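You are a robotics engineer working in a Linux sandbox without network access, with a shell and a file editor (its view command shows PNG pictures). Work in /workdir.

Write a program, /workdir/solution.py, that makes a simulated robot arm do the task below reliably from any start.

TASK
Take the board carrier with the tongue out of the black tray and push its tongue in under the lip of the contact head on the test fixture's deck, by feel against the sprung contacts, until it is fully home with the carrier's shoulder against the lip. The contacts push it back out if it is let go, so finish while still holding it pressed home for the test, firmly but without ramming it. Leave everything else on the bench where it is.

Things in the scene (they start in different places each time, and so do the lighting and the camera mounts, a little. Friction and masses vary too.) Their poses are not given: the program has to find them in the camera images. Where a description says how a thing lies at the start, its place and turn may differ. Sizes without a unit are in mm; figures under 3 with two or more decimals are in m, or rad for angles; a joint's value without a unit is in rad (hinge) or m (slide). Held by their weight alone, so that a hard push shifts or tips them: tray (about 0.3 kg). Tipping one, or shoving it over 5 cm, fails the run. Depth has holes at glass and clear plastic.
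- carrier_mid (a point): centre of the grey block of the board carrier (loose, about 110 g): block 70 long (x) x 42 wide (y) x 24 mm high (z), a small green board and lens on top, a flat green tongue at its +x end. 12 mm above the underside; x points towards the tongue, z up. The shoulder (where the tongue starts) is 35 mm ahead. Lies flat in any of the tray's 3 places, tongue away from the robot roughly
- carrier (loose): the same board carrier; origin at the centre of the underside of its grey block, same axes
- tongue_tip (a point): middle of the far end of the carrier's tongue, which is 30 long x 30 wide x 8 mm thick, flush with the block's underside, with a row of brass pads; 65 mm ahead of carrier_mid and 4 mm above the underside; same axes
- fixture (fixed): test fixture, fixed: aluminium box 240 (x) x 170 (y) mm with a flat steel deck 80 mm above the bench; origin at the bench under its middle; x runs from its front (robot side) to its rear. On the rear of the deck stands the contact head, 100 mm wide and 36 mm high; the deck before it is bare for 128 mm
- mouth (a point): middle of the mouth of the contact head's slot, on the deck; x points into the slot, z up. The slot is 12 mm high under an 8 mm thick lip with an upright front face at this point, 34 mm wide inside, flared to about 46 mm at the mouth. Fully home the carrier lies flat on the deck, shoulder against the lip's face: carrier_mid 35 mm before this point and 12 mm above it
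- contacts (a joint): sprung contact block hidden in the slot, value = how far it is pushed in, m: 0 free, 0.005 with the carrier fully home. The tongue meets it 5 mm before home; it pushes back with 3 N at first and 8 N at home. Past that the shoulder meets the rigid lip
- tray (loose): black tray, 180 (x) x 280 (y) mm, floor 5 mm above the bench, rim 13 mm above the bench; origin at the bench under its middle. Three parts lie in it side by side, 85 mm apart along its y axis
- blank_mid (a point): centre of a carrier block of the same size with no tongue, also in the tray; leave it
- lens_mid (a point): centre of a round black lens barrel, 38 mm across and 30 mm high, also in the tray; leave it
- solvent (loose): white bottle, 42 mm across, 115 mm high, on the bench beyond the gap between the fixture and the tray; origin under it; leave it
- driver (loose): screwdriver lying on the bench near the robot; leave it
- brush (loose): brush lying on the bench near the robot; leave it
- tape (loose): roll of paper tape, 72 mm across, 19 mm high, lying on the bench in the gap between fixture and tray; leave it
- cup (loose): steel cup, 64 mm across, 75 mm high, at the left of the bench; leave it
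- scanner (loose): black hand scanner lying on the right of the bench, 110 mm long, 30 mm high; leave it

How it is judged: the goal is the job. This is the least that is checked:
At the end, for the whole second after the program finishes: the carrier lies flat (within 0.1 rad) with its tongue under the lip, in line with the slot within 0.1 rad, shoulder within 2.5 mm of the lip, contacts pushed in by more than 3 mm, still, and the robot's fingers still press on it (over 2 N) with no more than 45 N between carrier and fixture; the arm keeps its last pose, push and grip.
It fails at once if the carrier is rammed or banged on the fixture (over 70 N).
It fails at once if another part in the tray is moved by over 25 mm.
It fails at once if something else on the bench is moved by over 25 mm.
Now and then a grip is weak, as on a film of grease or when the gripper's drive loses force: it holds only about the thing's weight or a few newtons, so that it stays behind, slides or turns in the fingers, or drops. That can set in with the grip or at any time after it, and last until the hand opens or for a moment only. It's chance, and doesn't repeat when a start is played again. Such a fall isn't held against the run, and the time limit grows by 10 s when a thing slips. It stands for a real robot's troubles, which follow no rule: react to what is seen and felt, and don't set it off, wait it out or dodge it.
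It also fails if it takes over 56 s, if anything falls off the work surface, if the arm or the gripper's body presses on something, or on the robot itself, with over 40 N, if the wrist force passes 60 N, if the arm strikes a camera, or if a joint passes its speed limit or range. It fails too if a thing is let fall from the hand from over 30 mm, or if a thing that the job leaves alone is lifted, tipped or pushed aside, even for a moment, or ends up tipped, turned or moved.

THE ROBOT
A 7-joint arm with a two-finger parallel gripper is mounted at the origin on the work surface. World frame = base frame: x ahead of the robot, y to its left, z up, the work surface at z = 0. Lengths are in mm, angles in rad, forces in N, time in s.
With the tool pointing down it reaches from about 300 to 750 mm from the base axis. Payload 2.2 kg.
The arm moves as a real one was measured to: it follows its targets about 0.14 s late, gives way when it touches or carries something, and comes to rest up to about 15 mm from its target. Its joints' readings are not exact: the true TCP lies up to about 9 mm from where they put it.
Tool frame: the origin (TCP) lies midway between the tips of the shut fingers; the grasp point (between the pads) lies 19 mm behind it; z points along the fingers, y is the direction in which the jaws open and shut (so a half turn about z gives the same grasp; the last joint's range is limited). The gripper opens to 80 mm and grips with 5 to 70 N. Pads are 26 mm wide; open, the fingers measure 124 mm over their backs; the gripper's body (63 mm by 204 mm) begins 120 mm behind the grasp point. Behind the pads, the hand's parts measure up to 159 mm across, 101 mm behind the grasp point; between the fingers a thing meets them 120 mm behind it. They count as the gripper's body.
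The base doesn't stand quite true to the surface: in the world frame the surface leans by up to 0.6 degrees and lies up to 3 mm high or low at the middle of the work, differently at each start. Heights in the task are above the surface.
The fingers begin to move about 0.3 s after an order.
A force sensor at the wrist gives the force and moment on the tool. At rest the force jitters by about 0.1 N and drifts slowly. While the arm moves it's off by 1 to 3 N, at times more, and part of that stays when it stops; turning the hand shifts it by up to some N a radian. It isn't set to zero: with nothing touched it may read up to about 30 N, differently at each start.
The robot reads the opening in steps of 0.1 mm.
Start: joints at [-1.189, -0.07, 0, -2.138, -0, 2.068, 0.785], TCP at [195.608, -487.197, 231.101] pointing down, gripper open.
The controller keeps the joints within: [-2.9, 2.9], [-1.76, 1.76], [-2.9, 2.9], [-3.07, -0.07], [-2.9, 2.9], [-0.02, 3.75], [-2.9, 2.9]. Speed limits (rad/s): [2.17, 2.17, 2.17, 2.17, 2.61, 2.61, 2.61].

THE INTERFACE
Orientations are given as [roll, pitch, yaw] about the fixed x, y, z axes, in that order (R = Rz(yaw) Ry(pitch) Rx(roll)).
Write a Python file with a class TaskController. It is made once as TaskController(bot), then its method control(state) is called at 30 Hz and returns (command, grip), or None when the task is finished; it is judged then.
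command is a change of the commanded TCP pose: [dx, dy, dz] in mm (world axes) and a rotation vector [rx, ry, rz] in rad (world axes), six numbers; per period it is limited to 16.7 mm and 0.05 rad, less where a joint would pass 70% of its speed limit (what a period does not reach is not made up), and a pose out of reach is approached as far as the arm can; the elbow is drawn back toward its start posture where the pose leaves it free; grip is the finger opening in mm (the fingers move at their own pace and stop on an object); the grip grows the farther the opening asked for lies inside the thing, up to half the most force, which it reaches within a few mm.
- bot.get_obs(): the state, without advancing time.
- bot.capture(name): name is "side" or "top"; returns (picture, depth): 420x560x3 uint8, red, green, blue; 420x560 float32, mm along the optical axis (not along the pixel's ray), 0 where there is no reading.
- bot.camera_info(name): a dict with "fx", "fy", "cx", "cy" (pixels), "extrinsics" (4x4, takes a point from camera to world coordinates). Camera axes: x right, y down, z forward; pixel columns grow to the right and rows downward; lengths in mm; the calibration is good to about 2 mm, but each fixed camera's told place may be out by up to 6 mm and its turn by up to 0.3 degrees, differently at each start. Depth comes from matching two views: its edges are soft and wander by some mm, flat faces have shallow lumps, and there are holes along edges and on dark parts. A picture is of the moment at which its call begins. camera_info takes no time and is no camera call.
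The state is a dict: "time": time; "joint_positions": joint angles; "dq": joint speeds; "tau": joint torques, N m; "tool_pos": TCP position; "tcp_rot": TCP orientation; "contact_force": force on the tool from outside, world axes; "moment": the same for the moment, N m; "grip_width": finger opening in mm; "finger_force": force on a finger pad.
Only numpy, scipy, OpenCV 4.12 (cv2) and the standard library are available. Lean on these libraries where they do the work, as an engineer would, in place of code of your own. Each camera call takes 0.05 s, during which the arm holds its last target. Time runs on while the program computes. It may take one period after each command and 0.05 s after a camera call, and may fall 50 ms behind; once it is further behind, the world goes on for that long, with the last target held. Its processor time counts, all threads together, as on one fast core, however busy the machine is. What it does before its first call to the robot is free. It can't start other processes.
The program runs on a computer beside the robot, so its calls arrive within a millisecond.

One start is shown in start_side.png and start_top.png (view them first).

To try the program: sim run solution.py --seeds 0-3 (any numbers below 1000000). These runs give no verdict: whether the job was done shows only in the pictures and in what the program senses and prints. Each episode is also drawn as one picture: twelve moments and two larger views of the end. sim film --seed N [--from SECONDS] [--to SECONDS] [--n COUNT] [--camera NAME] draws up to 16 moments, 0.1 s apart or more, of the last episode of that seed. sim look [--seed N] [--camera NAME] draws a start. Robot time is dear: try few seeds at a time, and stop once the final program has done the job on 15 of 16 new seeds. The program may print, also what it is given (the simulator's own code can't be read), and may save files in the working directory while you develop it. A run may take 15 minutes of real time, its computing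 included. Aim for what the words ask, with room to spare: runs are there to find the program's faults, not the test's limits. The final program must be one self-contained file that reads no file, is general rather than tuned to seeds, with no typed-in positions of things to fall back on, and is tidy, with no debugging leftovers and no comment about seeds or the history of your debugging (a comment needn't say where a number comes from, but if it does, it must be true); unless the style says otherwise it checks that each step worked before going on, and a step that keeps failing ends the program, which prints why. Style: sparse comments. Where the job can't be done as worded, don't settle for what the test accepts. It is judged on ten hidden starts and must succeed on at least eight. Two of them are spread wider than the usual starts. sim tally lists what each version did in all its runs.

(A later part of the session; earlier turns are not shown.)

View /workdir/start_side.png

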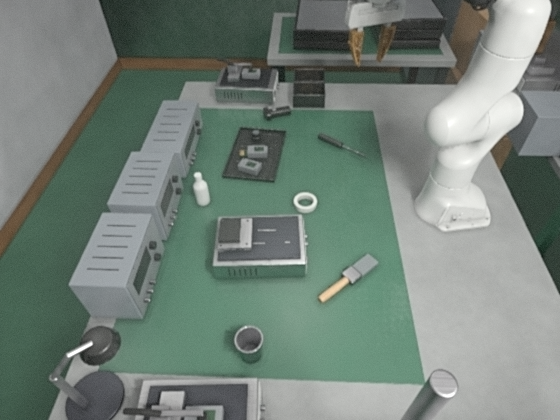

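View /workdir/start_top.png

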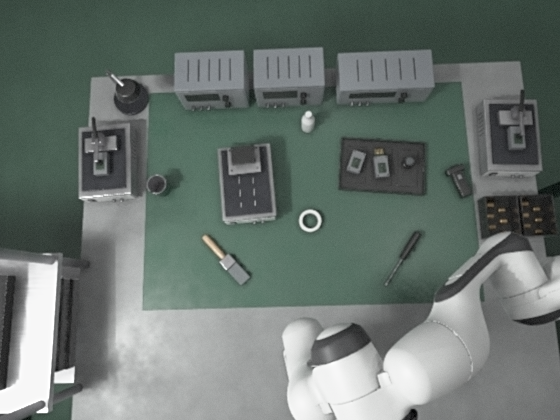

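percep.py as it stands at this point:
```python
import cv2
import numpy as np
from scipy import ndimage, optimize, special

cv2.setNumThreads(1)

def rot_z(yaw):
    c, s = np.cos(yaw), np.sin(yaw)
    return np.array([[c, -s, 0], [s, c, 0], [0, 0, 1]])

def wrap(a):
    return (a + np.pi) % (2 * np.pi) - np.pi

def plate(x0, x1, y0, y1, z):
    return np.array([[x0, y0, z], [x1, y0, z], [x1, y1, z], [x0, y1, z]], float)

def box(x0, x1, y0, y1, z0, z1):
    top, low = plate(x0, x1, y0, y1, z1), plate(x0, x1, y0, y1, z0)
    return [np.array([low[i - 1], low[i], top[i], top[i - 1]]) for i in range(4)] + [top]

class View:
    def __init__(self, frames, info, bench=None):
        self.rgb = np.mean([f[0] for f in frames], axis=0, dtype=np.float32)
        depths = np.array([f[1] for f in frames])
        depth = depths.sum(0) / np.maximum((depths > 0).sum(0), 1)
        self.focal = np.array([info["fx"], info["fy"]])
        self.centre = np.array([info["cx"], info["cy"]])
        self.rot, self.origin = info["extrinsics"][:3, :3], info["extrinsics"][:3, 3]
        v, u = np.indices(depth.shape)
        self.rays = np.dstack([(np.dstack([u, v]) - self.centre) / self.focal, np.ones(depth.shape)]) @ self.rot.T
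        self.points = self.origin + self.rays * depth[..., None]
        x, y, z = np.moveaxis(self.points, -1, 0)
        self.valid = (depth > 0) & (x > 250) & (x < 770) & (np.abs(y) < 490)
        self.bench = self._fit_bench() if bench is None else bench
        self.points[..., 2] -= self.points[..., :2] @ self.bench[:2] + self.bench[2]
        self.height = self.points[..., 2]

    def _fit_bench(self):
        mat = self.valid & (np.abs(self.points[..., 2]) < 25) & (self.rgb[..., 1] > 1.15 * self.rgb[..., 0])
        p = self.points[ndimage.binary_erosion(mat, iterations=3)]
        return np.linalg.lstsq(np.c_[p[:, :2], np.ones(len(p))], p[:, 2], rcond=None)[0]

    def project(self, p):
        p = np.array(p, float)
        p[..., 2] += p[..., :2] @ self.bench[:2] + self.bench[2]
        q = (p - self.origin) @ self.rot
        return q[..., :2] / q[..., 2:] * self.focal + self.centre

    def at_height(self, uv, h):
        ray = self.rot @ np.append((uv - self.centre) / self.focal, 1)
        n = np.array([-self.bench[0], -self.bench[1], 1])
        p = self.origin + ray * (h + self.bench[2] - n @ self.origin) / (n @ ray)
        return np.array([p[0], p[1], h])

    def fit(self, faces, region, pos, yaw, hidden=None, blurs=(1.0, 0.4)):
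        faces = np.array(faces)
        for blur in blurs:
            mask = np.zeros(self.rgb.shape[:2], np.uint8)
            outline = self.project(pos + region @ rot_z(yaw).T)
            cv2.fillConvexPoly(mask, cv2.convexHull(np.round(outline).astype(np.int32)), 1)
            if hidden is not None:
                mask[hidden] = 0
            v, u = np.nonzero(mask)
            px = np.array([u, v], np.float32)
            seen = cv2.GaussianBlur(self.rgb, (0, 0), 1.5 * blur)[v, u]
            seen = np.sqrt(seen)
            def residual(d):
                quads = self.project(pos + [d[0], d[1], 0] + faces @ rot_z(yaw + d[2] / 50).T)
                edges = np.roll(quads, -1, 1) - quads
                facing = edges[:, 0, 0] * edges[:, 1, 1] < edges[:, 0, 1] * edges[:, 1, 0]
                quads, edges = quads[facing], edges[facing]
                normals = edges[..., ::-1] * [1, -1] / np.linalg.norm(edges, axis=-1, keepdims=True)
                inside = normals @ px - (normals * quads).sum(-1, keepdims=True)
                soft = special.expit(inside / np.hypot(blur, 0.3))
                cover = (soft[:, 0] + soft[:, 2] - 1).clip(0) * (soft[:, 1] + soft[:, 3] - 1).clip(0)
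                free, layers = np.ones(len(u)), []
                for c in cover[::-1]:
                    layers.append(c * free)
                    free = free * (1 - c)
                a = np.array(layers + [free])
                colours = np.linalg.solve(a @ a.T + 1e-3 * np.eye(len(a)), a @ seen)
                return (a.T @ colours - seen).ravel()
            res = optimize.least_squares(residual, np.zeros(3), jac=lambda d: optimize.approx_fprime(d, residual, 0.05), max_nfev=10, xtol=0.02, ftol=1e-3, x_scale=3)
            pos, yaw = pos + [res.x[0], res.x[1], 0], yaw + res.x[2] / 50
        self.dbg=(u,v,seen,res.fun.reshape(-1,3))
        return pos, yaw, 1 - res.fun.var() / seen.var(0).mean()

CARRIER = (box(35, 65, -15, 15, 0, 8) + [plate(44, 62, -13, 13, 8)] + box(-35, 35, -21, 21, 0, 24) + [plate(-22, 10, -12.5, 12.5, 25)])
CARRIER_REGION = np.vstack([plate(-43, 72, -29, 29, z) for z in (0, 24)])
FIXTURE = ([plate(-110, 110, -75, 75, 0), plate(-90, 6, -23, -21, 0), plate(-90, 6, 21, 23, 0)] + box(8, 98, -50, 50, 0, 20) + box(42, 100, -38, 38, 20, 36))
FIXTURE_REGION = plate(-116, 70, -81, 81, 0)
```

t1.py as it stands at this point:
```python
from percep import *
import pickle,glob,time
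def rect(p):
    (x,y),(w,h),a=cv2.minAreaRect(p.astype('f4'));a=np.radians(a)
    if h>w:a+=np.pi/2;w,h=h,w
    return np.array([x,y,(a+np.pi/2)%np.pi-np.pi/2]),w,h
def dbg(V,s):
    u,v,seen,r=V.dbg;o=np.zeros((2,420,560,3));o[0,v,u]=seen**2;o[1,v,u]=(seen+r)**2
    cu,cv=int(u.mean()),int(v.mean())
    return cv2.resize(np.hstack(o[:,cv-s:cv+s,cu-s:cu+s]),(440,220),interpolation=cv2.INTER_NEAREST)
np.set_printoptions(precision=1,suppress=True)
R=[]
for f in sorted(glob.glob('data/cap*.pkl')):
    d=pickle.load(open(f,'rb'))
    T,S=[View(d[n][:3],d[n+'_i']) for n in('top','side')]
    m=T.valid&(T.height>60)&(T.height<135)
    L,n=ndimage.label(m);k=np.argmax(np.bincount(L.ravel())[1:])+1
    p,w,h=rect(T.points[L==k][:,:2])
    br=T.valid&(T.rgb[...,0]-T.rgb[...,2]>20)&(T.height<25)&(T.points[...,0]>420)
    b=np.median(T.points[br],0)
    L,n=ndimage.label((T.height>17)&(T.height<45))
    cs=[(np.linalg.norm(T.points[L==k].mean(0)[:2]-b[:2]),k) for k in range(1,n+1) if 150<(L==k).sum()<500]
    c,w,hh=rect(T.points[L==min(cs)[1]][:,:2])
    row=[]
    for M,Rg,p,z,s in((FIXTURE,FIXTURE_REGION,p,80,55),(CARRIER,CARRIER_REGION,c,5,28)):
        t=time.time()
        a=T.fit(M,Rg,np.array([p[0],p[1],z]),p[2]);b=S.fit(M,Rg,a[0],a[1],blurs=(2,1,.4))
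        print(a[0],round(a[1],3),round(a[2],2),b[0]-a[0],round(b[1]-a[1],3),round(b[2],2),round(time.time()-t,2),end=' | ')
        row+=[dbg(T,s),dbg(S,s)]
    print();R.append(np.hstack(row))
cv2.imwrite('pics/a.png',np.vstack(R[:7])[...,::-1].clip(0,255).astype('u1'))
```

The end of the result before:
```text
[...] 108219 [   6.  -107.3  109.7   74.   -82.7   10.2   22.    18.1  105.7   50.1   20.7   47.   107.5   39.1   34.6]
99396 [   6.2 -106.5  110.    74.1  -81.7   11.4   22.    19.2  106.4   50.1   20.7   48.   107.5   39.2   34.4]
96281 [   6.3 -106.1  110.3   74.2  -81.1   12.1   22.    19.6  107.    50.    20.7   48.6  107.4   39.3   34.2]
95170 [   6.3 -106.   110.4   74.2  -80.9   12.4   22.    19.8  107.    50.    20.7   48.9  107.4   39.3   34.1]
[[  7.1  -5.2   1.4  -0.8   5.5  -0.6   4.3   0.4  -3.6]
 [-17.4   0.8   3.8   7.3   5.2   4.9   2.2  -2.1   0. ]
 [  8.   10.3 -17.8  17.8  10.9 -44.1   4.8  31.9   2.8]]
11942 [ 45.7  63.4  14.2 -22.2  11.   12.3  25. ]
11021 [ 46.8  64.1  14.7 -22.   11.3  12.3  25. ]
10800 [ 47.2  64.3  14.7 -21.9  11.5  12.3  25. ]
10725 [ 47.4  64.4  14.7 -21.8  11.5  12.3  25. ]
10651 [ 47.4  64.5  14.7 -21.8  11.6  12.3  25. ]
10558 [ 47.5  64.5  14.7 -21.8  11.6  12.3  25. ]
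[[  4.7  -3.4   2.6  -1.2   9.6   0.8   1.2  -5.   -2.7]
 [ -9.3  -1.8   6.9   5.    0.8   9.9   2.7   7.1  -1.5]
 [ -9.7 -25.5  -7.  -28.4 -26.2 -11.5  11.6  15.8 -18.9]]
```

```bash
cd /workdir; python3 - <<'E'
s=open('percep.py').read()
s=s[:s.index('CARRIER = (')]+'''
CARRIER = (box(35, 65, -15, 15, 0, 8) + [plate(47, 64, -14.5, 14.5, 8)] + box(-35, 35, -21, 21, 0, 24) + [plate(-22, 11.5, -12.3, 12.3, 25)])
CARRIER_REGION = np.vstack([plate(-43, 72, -29, 29, z) for z in (0, 24)])
FIXTURE = (box(-120, 120, -85, 85, -80, -6) + [plate(-107, 109, -74, 74, 0), plate(-81, 12, -23, -21, 0), plate(-81, 12, 21, 23, 0)] + box(20, 107, -50, 50, 0, 20.5) + box(49, 107, -39, 39, 20.5, 35))
FIXTURE_REGION = plate(-128, 128, -93, 93, 0)
'''
open('percep.py','w').write(s)
open('exp1.py','w').write(s+'''
import pickle
from scipy.spatial.transform import Rotation as Rot
def rect(p):
    (x,y),(w,h),a=cv2.minAreaRect(p.astype('f4'));a=np.radians(a)
    if h>w:a+=np.pi/2;w,h=h,w
    return np.array([x,y,(a+np.pi/2)%np.pi-np.pi/2]),w,h
def down(y): return Rot.from_euler('xyz',[np.pi,0,y])
class TaskController:
    def __init__(s,bot):
        s.bot=bot;s.g=s.run();s.log=[];s.caps={};s.grip=80;s.tag=''
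    def control(s,st):
        s.st=st;s.p=st['tool_pos'];s.R=Rot.from_euler('xyz',st['tcp_rot'])
        if not s.log: s.c=s.p.copy();s.cR=s.R;s.sent=s.c.copy();s.sR=s.R
        try: next(s.g)
        except StopIteration:
            pickle.dump((s.log,s.caps),open('/workdir/data/exp%d.pkl'%s.caps['start']['top_i']['extrinsics'][0,3],'wb'));return None
        s.log.append(dict(st,c=s.c.copy(),cR=s.cR.as_euler('xyz'),tag=s.tag))
        d=np.r_[s.c-s.sent,(s.cR*s.sR.inv()).as_rotvec()];s.sent=s.c.copy();s.sR=s.cR
        return d,s.grip
    def cap(s,tag,k=2):
        d={'st':s.st}
        for n in('top','side'):
            d[n]=[s.bot.capture(n) for _ in range(k)];d[n+'_i']=s.bot.camera_info(n)
        s.caps[tag]=d;return d
    def move(s,p,R,T):
        p0=s.c.copy();R0=s.cR;w=(R*R0.inv()).as_rotvec();n=int(T*30)
        for i in range(1,n+1):
            u=i/n;u=u*u*(3-2*u);s.c=p0+u*(p-p0);s.cR=Rot.from_rotvec(u*w)*R0;yield
    def wait(s,T):
        for i in range(int(T*30)):yield
    def settle(s,p,R,T):
        for i in range(int(T*30)):
            s.c=s.c+.08*(p-s.p);s.cR=Rot.from_rotvec(.08*(R*s.R.inv()).as_rotvec())*s.cR;yield
    def guard(s,d,v,F,mx):
        f0=s.st['contact_force'].copy()
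        for i in range(int(mx/v*30)):
            s.c=s.c+d*v/30;yield
            if -(s.st['contact_force']-f0)@d>F:break
    def run(s):
        d=s.cap('start',3)
        T,S=[View(d[n],d[n+'_i']) for n in('top','side')]
        m=T.valid&(T.height>60)&(T.height<135)
        L,n=ndimage.label(m);k=np.argmax(np.bincount(L.ravel())[1:])+1
        p,w,h=rect(T.points[L==k][:,:2])
        br=T.valid&(T.rgb[...,0]-T.rgb[...,2]>20)&(T.height<25)&(T.points[...,0]>420)
        b=np.median(T.points[br],0)
        L,n=ndimage.label((T.height>17)&(T.height<45))
        cs=[(np.linalg.norm(T.points[L==k].mean(0)[:2]-b[:2]),k) for k in range(1,n+1) if 150<(L==k).sum()<500]
        c,w,hh=rect(T.points[L==min(cs)[1]][:,:2])
        out=[]
        for M,Rg,p,z in((FIXTURE,FIXTURE_REGION,p,80),(CARRIER,CARRIER_REGION,c,5)):
            a=T.fit(M,Rg,np.array([p[0],p[1],z]),p[2]);b=S.fit(M,Rg,a[0],a[1],blurs=(2,1,.4));print(a,b)
            out.append(((a[0]+b[0])/2,a[1]));s.caps.setdefault('fits',[]).append((a,b))
        (f,fy),(c,cy)=out;Z=np.array([0,0,1.])
        yield
        s.tag='go';yield from s.move(c+60*Z,down(cy),2.2);yield from s.wait(.7)
        s.tag='settle';yield from s.settle(c+60*Z,down(cy),1.5);s.cap('hover');s.grip=72
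        s.tag='down';yield from s.wait(.3);yield from s.guard(-Z,30,6,90);yield from s.wait(.5);s.cap('touch')
        s.tag='up';yield from s.settle(s.p+4*Z,down(cy),1.2)
        s.tag='grip';s.grip=20;yield from s.wait(1.2);s.cap('grip')
        s.tag='lift';yield from s.move(s.c+120*Z,s.cR,1.2);yield from s.wait(.5);s.cap('lift')
        ax=rot_z(fy)[:,0];q=f+ax*(20-65-20)
        s.tag='carry';yield from s.move(q+40*Z,down(fy),2.2);yield from s.wait(.5)
        s.tag='settle';yield from s.settle(q+25*Z,down(fy),1.5);s.cap('above')
        s.tag='down';yield from s.guard(-Z,20,5,50);yield from s.wait(.5);s.cap('deck')
        s.tag='push';yield from s.guard(ax,15,22,110);yield from s.wait(1);s.cap('home')
''')
E
sim run exp1.py --seeds 0-2; ls pics data
```

```text
seed 0: ran (29.37 s, 0.74 s of it while the program computed)
  peaks (forces smoothed over 0.04 s; joint_speed as a share of its limit): {'wrist_N': 23.14, 'joint_speed': 0.36}
  printed:
    (array([576.84647255, 211.64189638,  80.        ]), np.float64(-0.34562875194096493), np.float64(0.8877707180647703)) (array([571.622143  , 212.73296622,  80.        ]), np.float64(-0.33545825891669906), np.float64(0.9085542068959934))
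    (array([ 559.81293366, -266.31698285,    5.        ]), np.float64(0.07836392891864404), np.float64(0.9388505660987493)) (array([ 556.30360392, -267.76117868,    5.        ]), np.float64(0.053658418008629354), np.float64(0.8842600031832959))
seed 1: ran (28.25 s, 0.82 s of it while the program computed)
  peaks (forces smoothed over 0.04 s; joint_speed as a share of its limit): {'wrist_N': 26.53, 'joint_speed': 0.55}
  printed:
    (array([ 545.89225921, -224.49287808,   80.        ]), np.float64(0.3136968509113838), np.float64(0.861580818071167)) (array([ 552.43011938, -240.77312994,   80.        ]), np.float64(0.32307731331594935), np.float64(0.8030841587354286))
    (array([462.35199769, 353.39027263,   5.        ]), np.float64(-0.26487850458345635), np.float64(0.9625838006220702)) (array([467.02562156, 344.10580068,   5.        ]), np.float64(-0.2728298766198709), np.float64(0.9579962652316613))
seed 2: ran (28.0 s, 0.67 s of it while the program computed)
  peaks (forces smoothed over 0.04 s; joint_speed as a share of its limit): {'wrist_N': 26.31, 'joint_speed': 0.27}
  printed:
    (array([555.2887813 , 214.24741686,  80.        ]), np.float64(-0.28917743324861783), np.float64(0.8108360161240119)) (array([554.62061083, 221.80237682,  80.        ]), np.float64(-0.27439697146470715), np.float64(0.8697137368792117))
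    (array([ 559.82790502, -236.30962004,    5.        ]), np.float64(-0.18672113017753084), np.float64(0.9130481336064046)) (array([ 554.12901078, -238.71875579,    5.        ]), np.float64(-0.3810546752083079), np.float64(0.5104816104766147))
seed 0 drawn, picture: /workdir/pics/film_13_0.png
seed 1 drawn, picture: /workdir/pics/film_13_1.png
seed 2 drawn, picture: /workdir/pics/film_13_2.png
3 run
data:
cap0.pkl
cap1.pkl
cap170889.pkl
cap189699.pkl
cap190489.pkl
cap190805.pkl
cap191061.pkl
cap201034.pkl
cap217849.pkl
cap228308.pkl
exp189.pkl
exp192.pkl
exp198.pkl

pics:
a.png
all.png
b.png
film_13_0.png
film_13_1.png
film_13_2.png
v_side.png
v_top.png
```

View /workdir/pics/film_13_0.png

```bash
cd /workdir; python3 -c "import matplotlib; print('mpl')"; cat > v4.py <<'E'
from percep import *
import pickle,glob
rows=[]
for f in ('198','192','189'):
    log,caps=pickle.load(open(f'data/exp{f}.pkl','rb'))
    for n in('side','top'):
        r=[]
        for t in('hover','touch','grip','lift','above','deck','home'):
            d=caps[t];V=View(d[n],d[n+'_i'],np.zeros(3));u,v=V.project(d['st']['tool_pos']+[0,0,25]).astype(int)
            r.append(cv2.resize(V.rgb[v-32:v+32,u-32:u+32],None,fx=4,fy=4,interpolation=cv2.INTER_CUBIC))
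        rows.append(np.hstack(r))
cv2.imwrite('pics/a.png',np.vstack(rows)[...,::-1].clip(0,255).astype('u1'))
E
python3 v4.py
cat > lg.py <<'E'
import pickle,sys,numpy as np
from scipy.spatial.transform import Rotation as R
np.set_printoptions(precision=1,suppress=True,linewidth=200,floatmode='fixed')
log,caps=pickle.load(open(sys.argv[1],'rb'))
f0=log[0]['contact_force']
for l in log[::int(sys.argv[2])]:
    e=(R.from_euler('xyz',l['tcp_rot'])*R.from_euler('xyz',l['cR']).inv()).as_rotvec()*1000
    print('%5.2f %-6s'%(l['time'],l['tag']),l['tool_pos'],'p-c',l['tool_pos']-l['c'],'r',e.round().astype(int),'F',l['contact_force']-f0,'%.1f %.1f'%(l['grip_width'],l['finger_force']))
E
python3 lg.py data/exp198.pkl 5
```

View /workdir/pics/a.png

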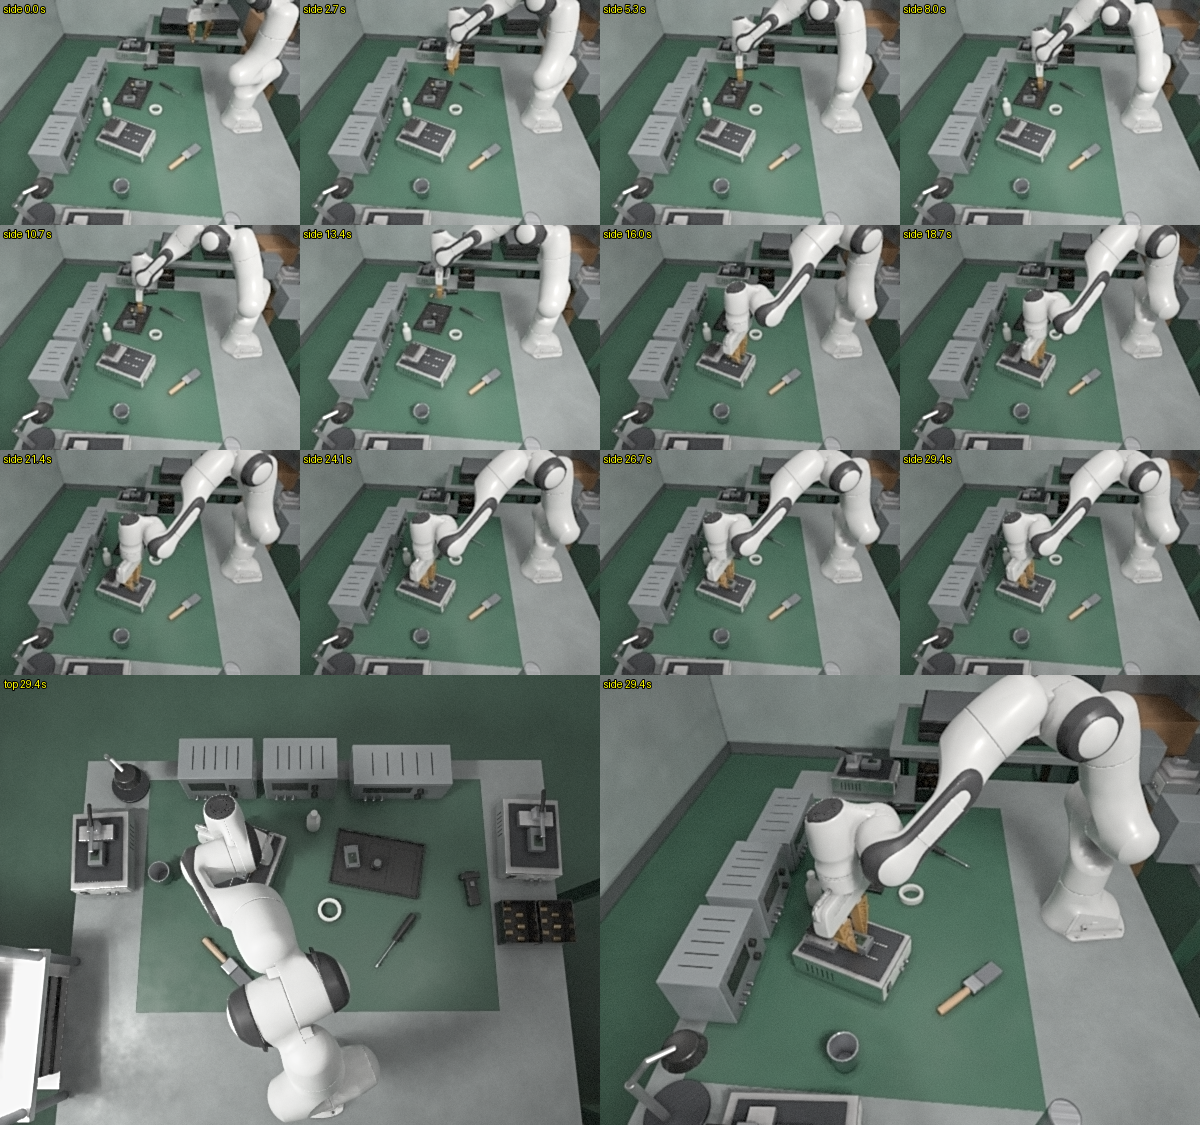

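```text
 0.00        [ 195.6 -487.2  231.3] p-c [0.0 0.0 0.0] r [0 0 0] F [0.0 0.0 0.0] 80.5 0.0
 1.15 go     [ 195.7 -487.1  231.3] p-c [-5.8 -3.6  2.7] r [  0   0 -21] F [-0.1 -0.2 -0.0] 80.5 0.0
 1.32 go     [ 200.0 -483.7  229.5] p-c [-18.0 -10.1   8.5] r [  3   2 -66] F [-1.7 -0.2 -0.2] 80.3 0.0
 1.48 go     [ 216.1 -473.8  223.0] p-c [-27.1 -15.6  13.6] r [   4    4 -101] F [-1.0 -0.0  0.5] 80.0 0.0
 1.65 go     [ 242.3 -457.9  212.0] p-c [-33.0 -19.2  17.3] r [   2    6 -126] F [-1.4  0.6  0.8] 80.0 0.0
 1.82 go     [ 274.9 -437.7  197.5] p-c [-37.3 -21.4  19.7] r [   0    6 -145] F [-2.8  0.3 -0.6] 80.0 0.0
 1.98 go     [ 312.1 -414.4  180.7] p-c [-40.1 -22.3  21.3] r [   0    5 -157] F [-3.5 -0.5  0.0] 80.0 0.0
 2.15 go     [ 352.3 -388.4  162.6] p-c [-41.0 -21.3  22.0] r [   2    0 -165] F [-5.0  0.2 -0.2] 80.0 0.0
 2.32 go     [ 391.1 -359.6  142.2] p-c [-42.6 -17.0  20.1] r [   5   -4 -165] F [-5.9  0.5  1.3] 80.0 0.0
 2.48 go     [ 427.6 -333.0  123.5] p-c [-43.7 -13.2  18.8] r [   4   -2 -157] F [-6.8 -1.4 -0.6] 80.0 0.0
 2.65 go     [ 463.5 -310.1  107.3] p-c [-41.0 -10.5  17.7] r [   4   -1 -142] F [-6.8 -1.9 -0.0] 80.0 0.0
 2.82 go     [ 495.8 -290.6   92.2] p-c [-35.4  -7.2  14.8] r [   5    0 -120] F [-7.4 -2.1 -0.0] 80.0 0.0
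 2.98 go     [ 522.4 -274.9   79.0] p-c [-27.2  -2.7  10.1] r [  7   2 -91] F [-8.0 -3.8  0.0] 80.0 0.0
 3.15 go     [ 542.1 -263.4   69.3] p-c [-15.7   3.8   4.2] r [ 11   2 -54] F [-7.9 -3.3 -0.6] 80.0 0.0
 3.32 go     [ 552.5 -258.4   64.2] p-c [-5.6  8.7 -0.8] r [ 13   0 -25] F [-8.0 -4.1 -0.4] 80.0 0.0
 3.48 go     [ 553.9 -260.7   63.4] p-c [-4.2  6.3 -1.6] r [  9   1 -17] F [-9.1 -3.5  0.1] 80.0 0.0
 3.65 go     [ 553.4 -263.6   63.6] p-c [-4.7  3.5 -1.4] r [  4   2 -14] F [-9.0 -4.1 -0.4] 80.0 0.0
 3.82 go     [ 553.1 -264.7   63.3] p-c [-5.0  2.4 -1.7] r [  0   4 -12] F [-8.5 -4.0 -0.2] 80.0 0.0
 3.98 settle [ 552.9 -265.3   63.0] p-c [-6.4  2.2 -2.5] r [ -5   8 -12] F [-9.0 -3.9  0.0] 80.0 0.0
 4.15 settle [ 553.6 -266.3   63.6] p-c [-7.6  1.7 -2.6] r [-11  10 -11] F [-8.8 -3.9 -0.2] 80.0 0.0
 4.32 settle [ 555.4 -267.0   64.9] p-c [-7.2  1.1 -1.5] r [-13   8  -9] F [-8.7 -3.9 -0.4] 80.0 0.0
 4.48 settle [ 556.7 -267.4   65.8] p-c [-6.6  0.6 -0.4] r [-13   5  -8] F [-8.8 -4.0 -0.3] 80.0 0.0
 4.65 settle [ 557.4 -267.3   66.0] p-c [-6.2  0.5  0.1] r [-13   3  -8] F [-8.9 -4.1 -0.2] 80.0 0.0
 4.82 settle [ 558.0 -267.2   65.5] p-c [-5.8  0.6 -0.1] r [-13   2  -8] F [-8.9 -4.1 -0.3] 80.0 0.0
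 4.98 settle [ 558.3 -267.2   64.9] p-c [-5.4  0.6 -0.6] r [-13   2  -7] F [-8.9 -4.1 -0.3] 80.0 0.0
 5.15 settle [ 558.6 -267.2   64.7] p-c [-5.0  0.4 -0.9] r [-13   1  -7] F [-9.1 -4.2 -0.3] 80.0 0.0
 5.32 settle [ 558.7 -267.3   64.7] p-c [-4.7  0.2 -1.0] r [-13   0  -7] F [-9.0 -4.2 -0.2] 80.0 0.0
 5.68 down   [ 558.8 -267.3   64.6] p-c [-4.5  0.2 -1.1] r [-13   0  -7] F [-8.9 -4.2 -0.1] 80.0 0.0
 5.85 down   [ 558.7 -267.4   64.6] p-c [-4.5  0.1 -1.2] r [-13   0  -7] F [-8.9 -4.1 -0.3] 80.0 0.0
 6.02 down   [ 558.7 -267.4   64.4] p-c [-4.6  0.1  2.6] r [-13   0  -8] F [-8.9 -4.0 -0.0] 74.3 0.0
 6.18 down   [ 557.8 -266.9   62.1] p-c [-5.4  0.6  5.4] r [-11   4  -7] F [-8.8 -4.1  0.3] 72.1 0.0
 6.35 down   [ 556.2 -266.1   57.4] p-c [-7.0  1.4  5.6] r [-9 10 -7] F [-8.9 -4.0  0.4] 72.0 0.0
 6.52 down   [ 556.1 -266.0   52.1] p-c [-7.1  1.5  5.3] r [-8 11 -7] F [-9.3 -4.4 -0.1] 72.0 0.0
 6.68 down   [ 556.3 -266.0   46.9] p-c [-6.9  1.5  5.2] r [-7 11 -7] F [-8.4 -4.0  0.2] 72.0 0.0
 6.85 down   [ 556.5 -266.1   42.0] p-c [-6.7  1.4  5.2] r [-7 11 -7] F [-8.5 -4.1  0.2] 72.0 0.0
 7.02 down   [ 556.7 -266.1   37.1] p-c [-6.5  1.4  5.4] r [-7 11 -7] F [-8.9 -4.2  0.0] 72.0 0.0
 7.18 down   [ 556.8 -266.1   32.2] p-c [-6.4  1.4  5.5] r [-7 11 -7] F [-8.9 -3.7  0.3] 72.0 0.0
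 7.35 down   [ 556.9 -266.1   27.3] p-c [-6.3  1.5  5.5] r [-6 11 -7] F [-8.5 -4.2  0.3] 72.0 0.0
 7.52 down   [ 557.0 -266.0   22.3] p-c [-6.3  1.5  5.6] r [-6 11 -7] F [-8.5 -3.9  0.1] 72.0 0.0
 7.68 down   [ 557.0 -266.0   17.4] p-c [-6.2  1.5  5.6] r [-6 11 -7] F [-9.1 -4.0  0.1] 72.0 0.0
 7.85 down   [ 556.9 -265.9   12.4] p-c [-6.3  1.6  5.7] r [-6 11 -7] F [-8.5 -4.0  0.3] 72.0 0.0
 8.02 down   [ 556.9 -265.9    7.5] p-c [-6.3  1.6  5.8] r [-6 11 -7] F [-9.6 -3.8  4.2] 72.0 2.5
 8.18 down   [ 557.4 -266.0    7.4] p-c [-5.9  1.5  5.7] r [-6 10 -7] F [-10.7  -2.8   5.4] 72.0 2.6
 8.35 down   [ 557.4 -266.0    7.4] p-c [-5.9  1.5  5.7] r [-7 10 -8] F [-10.7  -3.0   5.8] 72.0 2.7
 8.52 down   [ 557.4 -266.0    7.4] p-c [-5.8  1.5  5.7] r [-7 10 -8] F [-10.7  -2.9   5.6] 72.0 2.7
 8.88 up     [ 557.4 -266.0    7.4] p-c [-5.8  1.5  4.1] r [-5 14 -9] F [-10.8  -2.9   5.7] 72.0 2.8
 9.05 up     [ 557.4 -266.0    7.4] p-c [-5.8  1.4  2.5] r [-3 17 -9] F [-11.2  -2.9   5.7] 72.0 2.8
 9.22 up     [ 557.8 -266.2    7.5] p-c [-5.3  1.3  1.0] r [-2 19 -9] F [-11.0  -3.3   4.6] 72.0 2.3
 9.38 up     [ 558.9 -266.7    7.8] p-c [-3.8  0.6 -0.2] r [-2 18 -9] F [-9.9 -3.4  1.8] 72.0 0.9
 9.55 up     [ 560.4 -267.4    8.3] p-c [-1.3 -0.6 -1.1] r [-3 13 -7] F [-8.7 -4.2 -0.2] 72.0 0.0
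 9.72 up     [ 561.0 -267.7    8.4] p-c [ 0.7 -1.5 -2.1] r [-4 11 -6] F [-9.0 -4.3 -0.1] 72.0 0.0
 9.88 up     [ 561.0 -267.7    8.4] p-c [ 2.1 -2.1 -3.3] r [-5 10 -6] F [-8.9 -4.4 -0.1] 72.0 0.0
10.05 grip   [ 561.0 -267.6    8.4] p-c [ 2.4 -2.2 -3.6] r [-5 10 -6] F [-9.0 -4.4 -0.1] 72.0 0.0
10.22 grip   [ 561.0 -267.6    8.4] p-c [ 2.4 -2.2 -3.6] r [-5 10 -6] F [-8.9 -4.4  0.0] 72.0 0.0
10.38 grip   [ 561.0 -267.6    8.4] p-c [ 2.4 -2.2 -3.6] r [-5 10 -6] F [-9.0 -4.4  0.0] 62.7 0.0
10.55 grip   [ 560.8 -268.0    8.4] p-c [ 2.2 -2.6 -3.6] r [-5 10 -7] F [-8.7 -4.5  0.0] 46.4 0.2
10.72 grip   [ 560.7 -268.2    8.4] p-c [ 2.1 -2.7 -3.6] r [-5 10 -7] F [-8.9 -4.4  0.1] 39.9 35.0
10.88 grip   [ 560.7 -268.2    8.4] p-c [ 2.1 -2.7 -3.6] r [-6 10 -7] F [-9.0 -4.3  0.6] 39.9 35.0
11.05 grip   [ 560.7 -268.2    8.4] p-c [ 2.1 -2.7 -3.7] r [-6 10 -7] F [-9.1 -4.3  0.8] 39.9 35.0
11.42 lift   [ 560.7 -268.2    8.3] p-c [ 2.1 -2.7 -6.0] r [-6 10 -7] F [-9.2 -4.4  1.1] 39.9 35.0
11.58 lift   [ 560.8 -268.1    8.5] p-c [  2.2  -2.7 -18.6] r [-5 10 -7] F [-8.9 -4.1 -1.4] 39.9 35.0
11.75 lift   [ 562.2 -268.5   14.2] p-c [  3.6  -3.1 -33.5] r [-7  6 -7] F [-8.6 -4.8 -2.1] 39.9 35.0
11.92 lift   [ 562.0 -268.7   32.7] p-c [  3.5  -3.3 -39.3] r [-8  6 -7] F [-7.9 -4.2 -1.3] 39.9 35.0
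12.08 lift   [ 561.1 -268.6   59.4] p-c [  2.5  -3.2 -37.0] r [-9  6 -7] F [-8.4 -3.9 -1.5] 39.9 35.0
12.25 lift   [ 560.2 -268.3   86.2] p-c [  1.6  -2.9 -30.6] r [-11   6  -8] F [-8.9 -3.2 -1.0] 39.9 35.0
12.42 lift   [ 559.5 -268.1  107.8] p-c [  0.9  -2.7 -21.9] r [-12   5  -8] F [-9.6 -3.3 -0.9] 39.9 35.0
12.58 lift   [ 559.2 -268.0  120.9] p-c [  0.7  -2.6 -11.1] r [-13   4  -8] F [-8.6 -3.8 -0.8] 39.9 35.0
12.75 lift   [ 559.1 -267.9  123.7] p-c [ 0.5 -2.5 -8.3] r [-13   4  -8] F [-8.9 -4.1 -1.5] 39.9 35.0
12.92 lift   [ 558.8 -267.8  123.6] p-c [ 0.2 -2.4 -8.4] r [-13   5  -8] F [-8.7 -4.1 -1.3] 39.9 35.0
13.28 carry  [ 558.7 -267.9  123.6] p-c [ 0.2 -3.8 -8.3] r [-13   5  -7] F [-8.6 -4.2 -1.3] 39.9 35.0
13.45 carry  [ 559.3 -266.5  123.6] p-c [  2.1 -16.8  -8.0] r [-12   4   7] F [-9.3 -4.1 -0.8] 39.9 35.0
13.62 carry  [ 561.9 -256.6  122.7] p-c [  7.3 -34.7  -8.2] r [-8  5 34] F [-9.0 -5.0 -2.0] 39.9 35.0
13.78 carry  [ 561.8 -229.9  120.5] p-c [ 10.7 -46.8  -9.6] r [-2 14 48] F [-8.8 -5.3 -0.6] 39.9 35.0
13.95 carry  [ 561.1 -188.0  119.7] p-c [ 14.3 -52.1  -9.2] r [ 3 16 57] F [-9.7 -4.7 -0.4] 39.9 35.0
14.12 carry  [ 557.9 -137.1  119.4] p-c [ 15.9 -54.1  -8.2] r [ 7 15 62] F [-8.1 -3.8 -0.5] 39.9 35.0
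14.28 carry  [552.4 -81.3 118.9] p-c [ 15.5 -54.4  -7.4] r [ 9 15 65] F [-7.7 -3.5 -0.9] 39.9 35.0
14.45 carry  [545.6 -23.2 118.0] p-c [ 13.9 -52.8  -6.9] r [11 16 65] F [-8.1 -2.5 -1.5] 39.9 35.0
14.62 carry  [538.2  35.0 117.0] p-c [ 11.5 -49.1  -6.6] r [12 16 63] F [-8.1 -3.0 -1.1] 39.9 35.0
14.78 carry  [530.5  90.4 116.6] p-c [  8.3 -43.4  -5.8] r [15 17 57] F [-7.3 -2.0  0.2] 39.9 35.0
14.95 carry  [520.6 139.0 117.1] p-c [  2.2 -37.3  -4.3] r [15 15 50] F [-7.7 -2.0 -1.1] 39.9 35.0
15.12 carry  [510.8 178.2 118.4] p-c [ -4.6 -30.7  -2.2] r [11 11 41] F [-7.4 -0.9 -0.8] 39.9 35.0
15.28 carry  [506.7 208.9 119.6] p-c [ -6.9 -20.0  -0.5] r [11  4 31] F [-6.9 -0.9 -1.0] 39.9 35.0
15.45 carry  [505.8 229.1 118.5] p-c [-7.3 -5.1 -1.5] r [14  2 18] F [-6.5 -0.3 -0.7] 39.9 35.0
15.62 carry  [506.6 235.7 116.7] p-c [-6.5  1.5 -3.3] r [16  4 13] F [-6.0 -1.2 -0.9] 39.9 35.0
15.78 carry  [508.4 233.5 116.1] p-c [-4.7 -0.7 -3.9] r [14  3  9] F [-6.3 -1.3 -1.3] 39.9 35.0
15.95 settle [509.3 232.0 116.1] p-c [-4.0 -2.4 -3.0] r [13  2  7] F [-6.7 -1.2 -1.1] 39.9 35.0
16.12 settle [509.2 232.1 115.6] p-c [-5.7 -3.1  0.8] r [15  3 11] F [-6.7 -1.3 -0.8] 39.9 35.0
16.28 settle [508.7 232.9 112.8] p-c [-7.9 -3.0  1.7] r [15  8 12] F [-6.8 -1.6 -1.0] 39.9 35.0
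16.45 settle [508.9 233.6 109.0] p-c [-9.4 -2.7  0.1] r [14 16 11] F [-6.8 -1.6 -1.1] 39.9 35.0
16.62 settle [510.6 234.0 106.2] p-c [-9.0 -2.4 -1.8] r [13 19 10] F [-6.7 -1.5 -1.3] 39.9 35.0
16.78 settle [512.2 234.2 105.0] p-c [-8.0 -2.2 -2.9] r [12 19  9] F [-6.7 -1.4 -1.4] 39.9 35.0
16.95 settle [513.0 234.3 104.9] p-c [-7.3 -2.1 -3.0] r [11 18  9] F [-6.5 -1.8 -1.3] 39.9 35.0
17.12 settle [513.6 234.3 104.9] p-c [-6.7 -2.1 -3.0] r [10 17  9] F [-6.5 -1.5 -0.8] 39.9 35.0
17.28 settle [513.9 234.1 104.9] p-c [-6.0 -2.3 -3.1] r [ 8 15 10] F [-6.6 -1.5 -1.1] 39.9 35.0
17.45 down   [514.1 233.9 104.8] p-c [-5.5 -2.6 -2.5] r [ 6 14 10] F [-6.8 -1.8 -1.2] 39.9 35.0
17.82 down   [514.5 233.7 104.7] p-c [-5.1 -2.8  0.6] r [ 5 13 10] F [-6.9 -1.7 -1.2] 39.9 35.0
17.98 down   [515.1 233.7 102.9] p-c [-4.5 -2.8  2.2] r [ 5 12 10] F [-6.9 -1.4 -0.9] 39.9 35.0
18.15 down   [515.6 233.9  99.4] p-c [-4.0 -2.6  2.0] r [ 4 12 10] F [-6.7 -1.5 -1.3] 39.9 35.0
18.32 down   [516.0 234.0  95.7] p-c [-3.6 -2.5  1.7] r [ 4 12 10] F [-6.5 -1.7 -1.2] 39.9 35.0
18.48 down   [516.5 234.1  92.4] p-c [-3.1 -2.4  1.7] r [ 3 12 10] F [-6.5 -1.7 -1.2] 39.9 35.0
18.65 down   [517.0 234.2  89.3] p-c [-2.7 -2.3  1.9] r [ 3 12 10] F [-6.8 -1.2 -1.5] 39.9 35.0
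18.82 down   [517.6 234.3  87.0] p-c [-2.1 -2.2  1.6] r [ 3 11 10] F [-7.3 -1.2  2.0] 39.9 35.0
18.98 down   [517.8 234.4  87.0] p-c [-1.9 -2.1  1.7] r [ 2 10 10] F [-7.0 -1.9  1.4] 39.9 35.0
19.15 down   [517.9 234.4  87.0] p-c [-1.8 -2.1  1.6] r [ 1  9 11] F [-7.1 -1.9  2.1] 39.9 35.0
19.52 push   [518.0 234.4  87.0] p-c [-2.5 -1.7  1.7] r [ 0  8 11] F [-7.4 -1.7  2.9] 39.9 35.0
19.68 push   [518.3 234.3  87.0] p-c [-4.6 -1.0  1.7] r [ 0  8 11] F [-7.2 -0.8  1.3] 39.9 35.0
19.85 push   [519.3 233.1  87.1] p-c [-6.0 -1.3  1.8] r [0 6 9] F [-7.2 -1.2  0.6] 39.9 35.0
20.02 push   [520.4 231.3  87.1] p-c [-7.3 -2.3  1.8] r [-1  5  6] F [-7.1 -0.8  0.7] 39.9 35.0
20.18 push   [522.0 230.1  87.2] p-c [-8.0 -2.7  1.8] r [-1  4  3] F [-7.2 -1.1  1.2] 39.9 35.0
20.35 push   [524.4 229.2  87.2] p-c [-8.0 -2.7  1.9] r [-1  2  0] F [-7.3 -1.4  1.1] 39.9 35.0
20.52 push   [527.1 228.5  87.3] p-c [-7.6 -2.5  1.9] r [-1  0 -3] F [-7.2 -1.3  1.3] 39.9 35.0
20.68 push   [529.8 227.9  87.3] p-c [-7.3 -2.3  2.0] r [-1 -1 -5] F [-6.8 -1.2  1.0] 39.9 35.0
20.85 push   [532.4 227.3  87.3] p-c [-7.0 -2.1  1.9] r [-1 -3 -8] F [-7.2 -1.3  1.8] 39.9 35.0
21.02 push   [535.2 226.7  87.3] p-c [-6.6 -1.8  2.0] r [ -1  -5 -10] F [-7.3 -0.9  1.5] 39.9 35.0
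21.18 push   [537.9 226.0  87.4] p-c [-6.2 -1.7  2.0] r [  0  -7 -11] F [-7.2 -1.0  1.8] 39.9 35.0
21.35 push   [540.7 225.3  87.4] p-c [-5.8 -1.5  2.1] r [  0  -9 -10] F [-7.2 -1.1  1.9] 39.9 35.0
21.52 push   [543.2 224.5  87.5] p-c [-5.6 -1.4  2.1] r [ -1 -10 -10] F [-7.3 -0.9  1.4] 39.9 35.0
21.68 push   [545.6 223.7  87.5] p-c [-5.6 -1.4  2.2] r [ -1 -10 -10] F [-7.0 -0.7  1.3] 39.9 35.0
21.85 push   [547.9 222.9  87.5] p-c [-5.6 -1.4  2.2] r [ -2 -11 -10] F [-6.7 -0.9  2.0] 39.9 35.0
22.02 push   [550.3 222.1  87.6] p-c [-5.6 -1.4  2.2] r [ -3 -11  -9] F [-7.2 -0.9  1.6] 39.9 35.0
22.18 push   [552.5 221.2  87.6] p-c [-5.7 -1.4  2.2] r [ -3 -11  -9] F [-7.4 -1.2  1.3] 39.9 35.0
22.35 push   [553.2 220.6  87.5] p-c [-7.4 -1.1  2.1] r [-5 -8 -9] F [-8.7 -0.3  1.8] 39.9 35.0
22.52 push   [553.3 220.5  87.4] p-c [-9.7 -0.3  2.1] r [-6 -4 -9] F [-9.4 -0.1  2.4] 39.9 35.0
22.68 push   [553.4 220.4  87.3] p-c [-11.9   0.4   2.0] r [-6  0 -8] F [-10.3  -0.4   2.5] 39.9 35.0
22.85 push   [553.5 220.3  87.3] p-c [-14.2   1.1   1.9] r [-6  4 -8] F [-11.0   0.1   2.7] 39.9 35.0
23.02 push   [553.5 220.2  87.3] p-c [-16.4   1.9   2.0] r [-7  8 -7] F [-12.3   0.1   3.3] 39.9 35.0
23.18 push   [553.7 220.1  87.4] p-c [-18.7   2.6   2.0] r [-7 11 -6] F [-13.3   0.2   3.3] 39.9 35.0
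23.35 push   [553.7 220.0  87.4] p-c [-20.9   3.3   2.0] r [-7 15 -5] F [-13.9   0.5   3.6] 39.9 35.0
23.52 push   [561.8 216.0  87.4] p-c [-15.2   0.2   2.0] r [-7  8 -9] F [-6.9 -0.7  0.9] 39.9 35.0
23.68 push   [564.7 215.0  87.4] p-c [-14.7   0.1   2.0] r [-8  9 -8] F [-11.9  -0.9   3.2] 39.9 35.0
23.85 push   [564.7 215.0  87.4] p-c [-17.0   0.9   2.0] r [-9 10 -8] F [-12.2  -0.9   3.0] 39.9 35.0
24.02 push   [564.8 215.0  87.5] p-c [-19.2   1.7   2.1] r [-10  12  -7] F [-13.0  -0.8   3.0] 39.9 35.0
24.18 push   [565.5 214.9  87.5] p-c [-20.9   2.5   2.2] r [-11  15  -6] F [-13.6  -0.6   3.7] 39.9 35.0
24.35 push   [566.0 214.7  87.6] p-c [-22.8   3.1   2.2] r [-12  18  -6] F [-14.1  -0.7   4.0] 39.9 35.0
24.52 push   [566.6 214.4  87.6] p-c [-24.5   3.7   2.3] r [-12  21  -5] F [-15.2  -0.4   4.3] 39.9 35.0
24.68 push   [567.2 214.2  87.7] p-c [-26.3   4.3   2.3] r [-13  24  -5] F [-16.0   0.2   4.6] 39.9 35.0
24.85 push   [567.5 214.0  87.7] p-c [-28.4   5.0   2.3] r [-13  28  -5] F [-16.8   0.1   4.6] 39.9 35.0
25.02 push   [567.5 214.0  87.7] p-c [-30.7   5.8   2.4] r [-13  32  -4] F [-17.7   0.2   5.0] 39.9 35.0
25.18 push   [567.6 213.9  87.8] p-c [-33.0   6.6   2.4] r [-13  37  -4] F [-18.6   0.4   5.0] 39.9 35.0
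25.35 push   [567.6 213.8  87.8] p-c [-35.3   7.3   2.4] r [-13  41  -3] F [-19.7   0.7   5.4] 39.9 35.0
25.52 push   [567.6 213.7  87.8] p-c [-37.6   8.1   2.5] r [-13  46  -3] F [-20.3   0.9   5.7] 39.9 35.0
25.68 push   [567.7 213.6  87.9] p-c [-39.9   8.9   2.5] r [-13  50  -2] F [-21.4   1.2   6.1] 39.9 35.0
25.85 push   [567.7 213.6  87.9] p-c [-42.3   9.6   2.5] r [-13  55  -2] F [-22.3   1.3   6.6] 39.9 35.0
26.02 push   [567.7 213.5  87.9] p-c [-44.6  10.4   2.6] r [-13  59  -1] F [-23.2   1.6   7.0] 39.9 35.0
26.18 push   [567.7 213.4  88.0] p-c [-46.9  11.2   2.6] r [-13  64  -1] F [-24.1   1.8   7.1] 39.9 35.0
26.35 push   [567.8 213.4  88.0] p-c [-49.3  11.9   2.7] r [-13  68   0] F [-25.0   1.9   7.1] 39.9 35.0
26.52 push   [567.8 213.3  88.1] p-c [-51.6  12.7   2.7] r [-13  73   0] F [-26.1   2.3   7.4] 39.9 35.1
26.68 push   [567.8 213.2  88.1] p-c [-53.9  13.5   2.8] r [-12  78   1] F [-27.1   2.5   7.6] 39.9 35.1
26.85 push   [567.8 213.1  88.1] p-c [-55.3  13.9   2.8] r [-12  83   1] F [-28.1   2.6   7.8] 39.9 35.1
27.02 push   [567.8 213.1  88.2] p-c [-55.3  13.9   2.8] r [-12  86   1] F [-28.0   2.5   8.2] 39.9 35.1
27.18 push   [567.8 213.1  88.2] p-c [-55.3  13.9   2.8] r [-12  86   1] F [-27.9   2.6   7.9] 39.9 35.1
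27.35 push   [567.8 213.1  88.2] p-c [-55.3  13.9   2.8] r [-12  86   1] F [-27.9   2.6   7.9] 39.9 35.1
27.52 push   [567.8 213.1  88.2] p-c [-55.3  13.9   2.8] r [-12  86   1] F [-27.9   2.8   8.0] 39.9 35.1
27.68 push   [567.8 213.1  88.2] p-c [-55.3  13.9   2.8] r [-12  86   1] F [-27.9   2.7   7.9] 39.9 35.1
Traceback (most recent call last):
  File "<string>", line 1, in <module>
    import matplotlib; print('mpl')
    ^^^^^^^^^^^^^^^^^
ModuleNotFoundError: No module named 'matplotlib'
```

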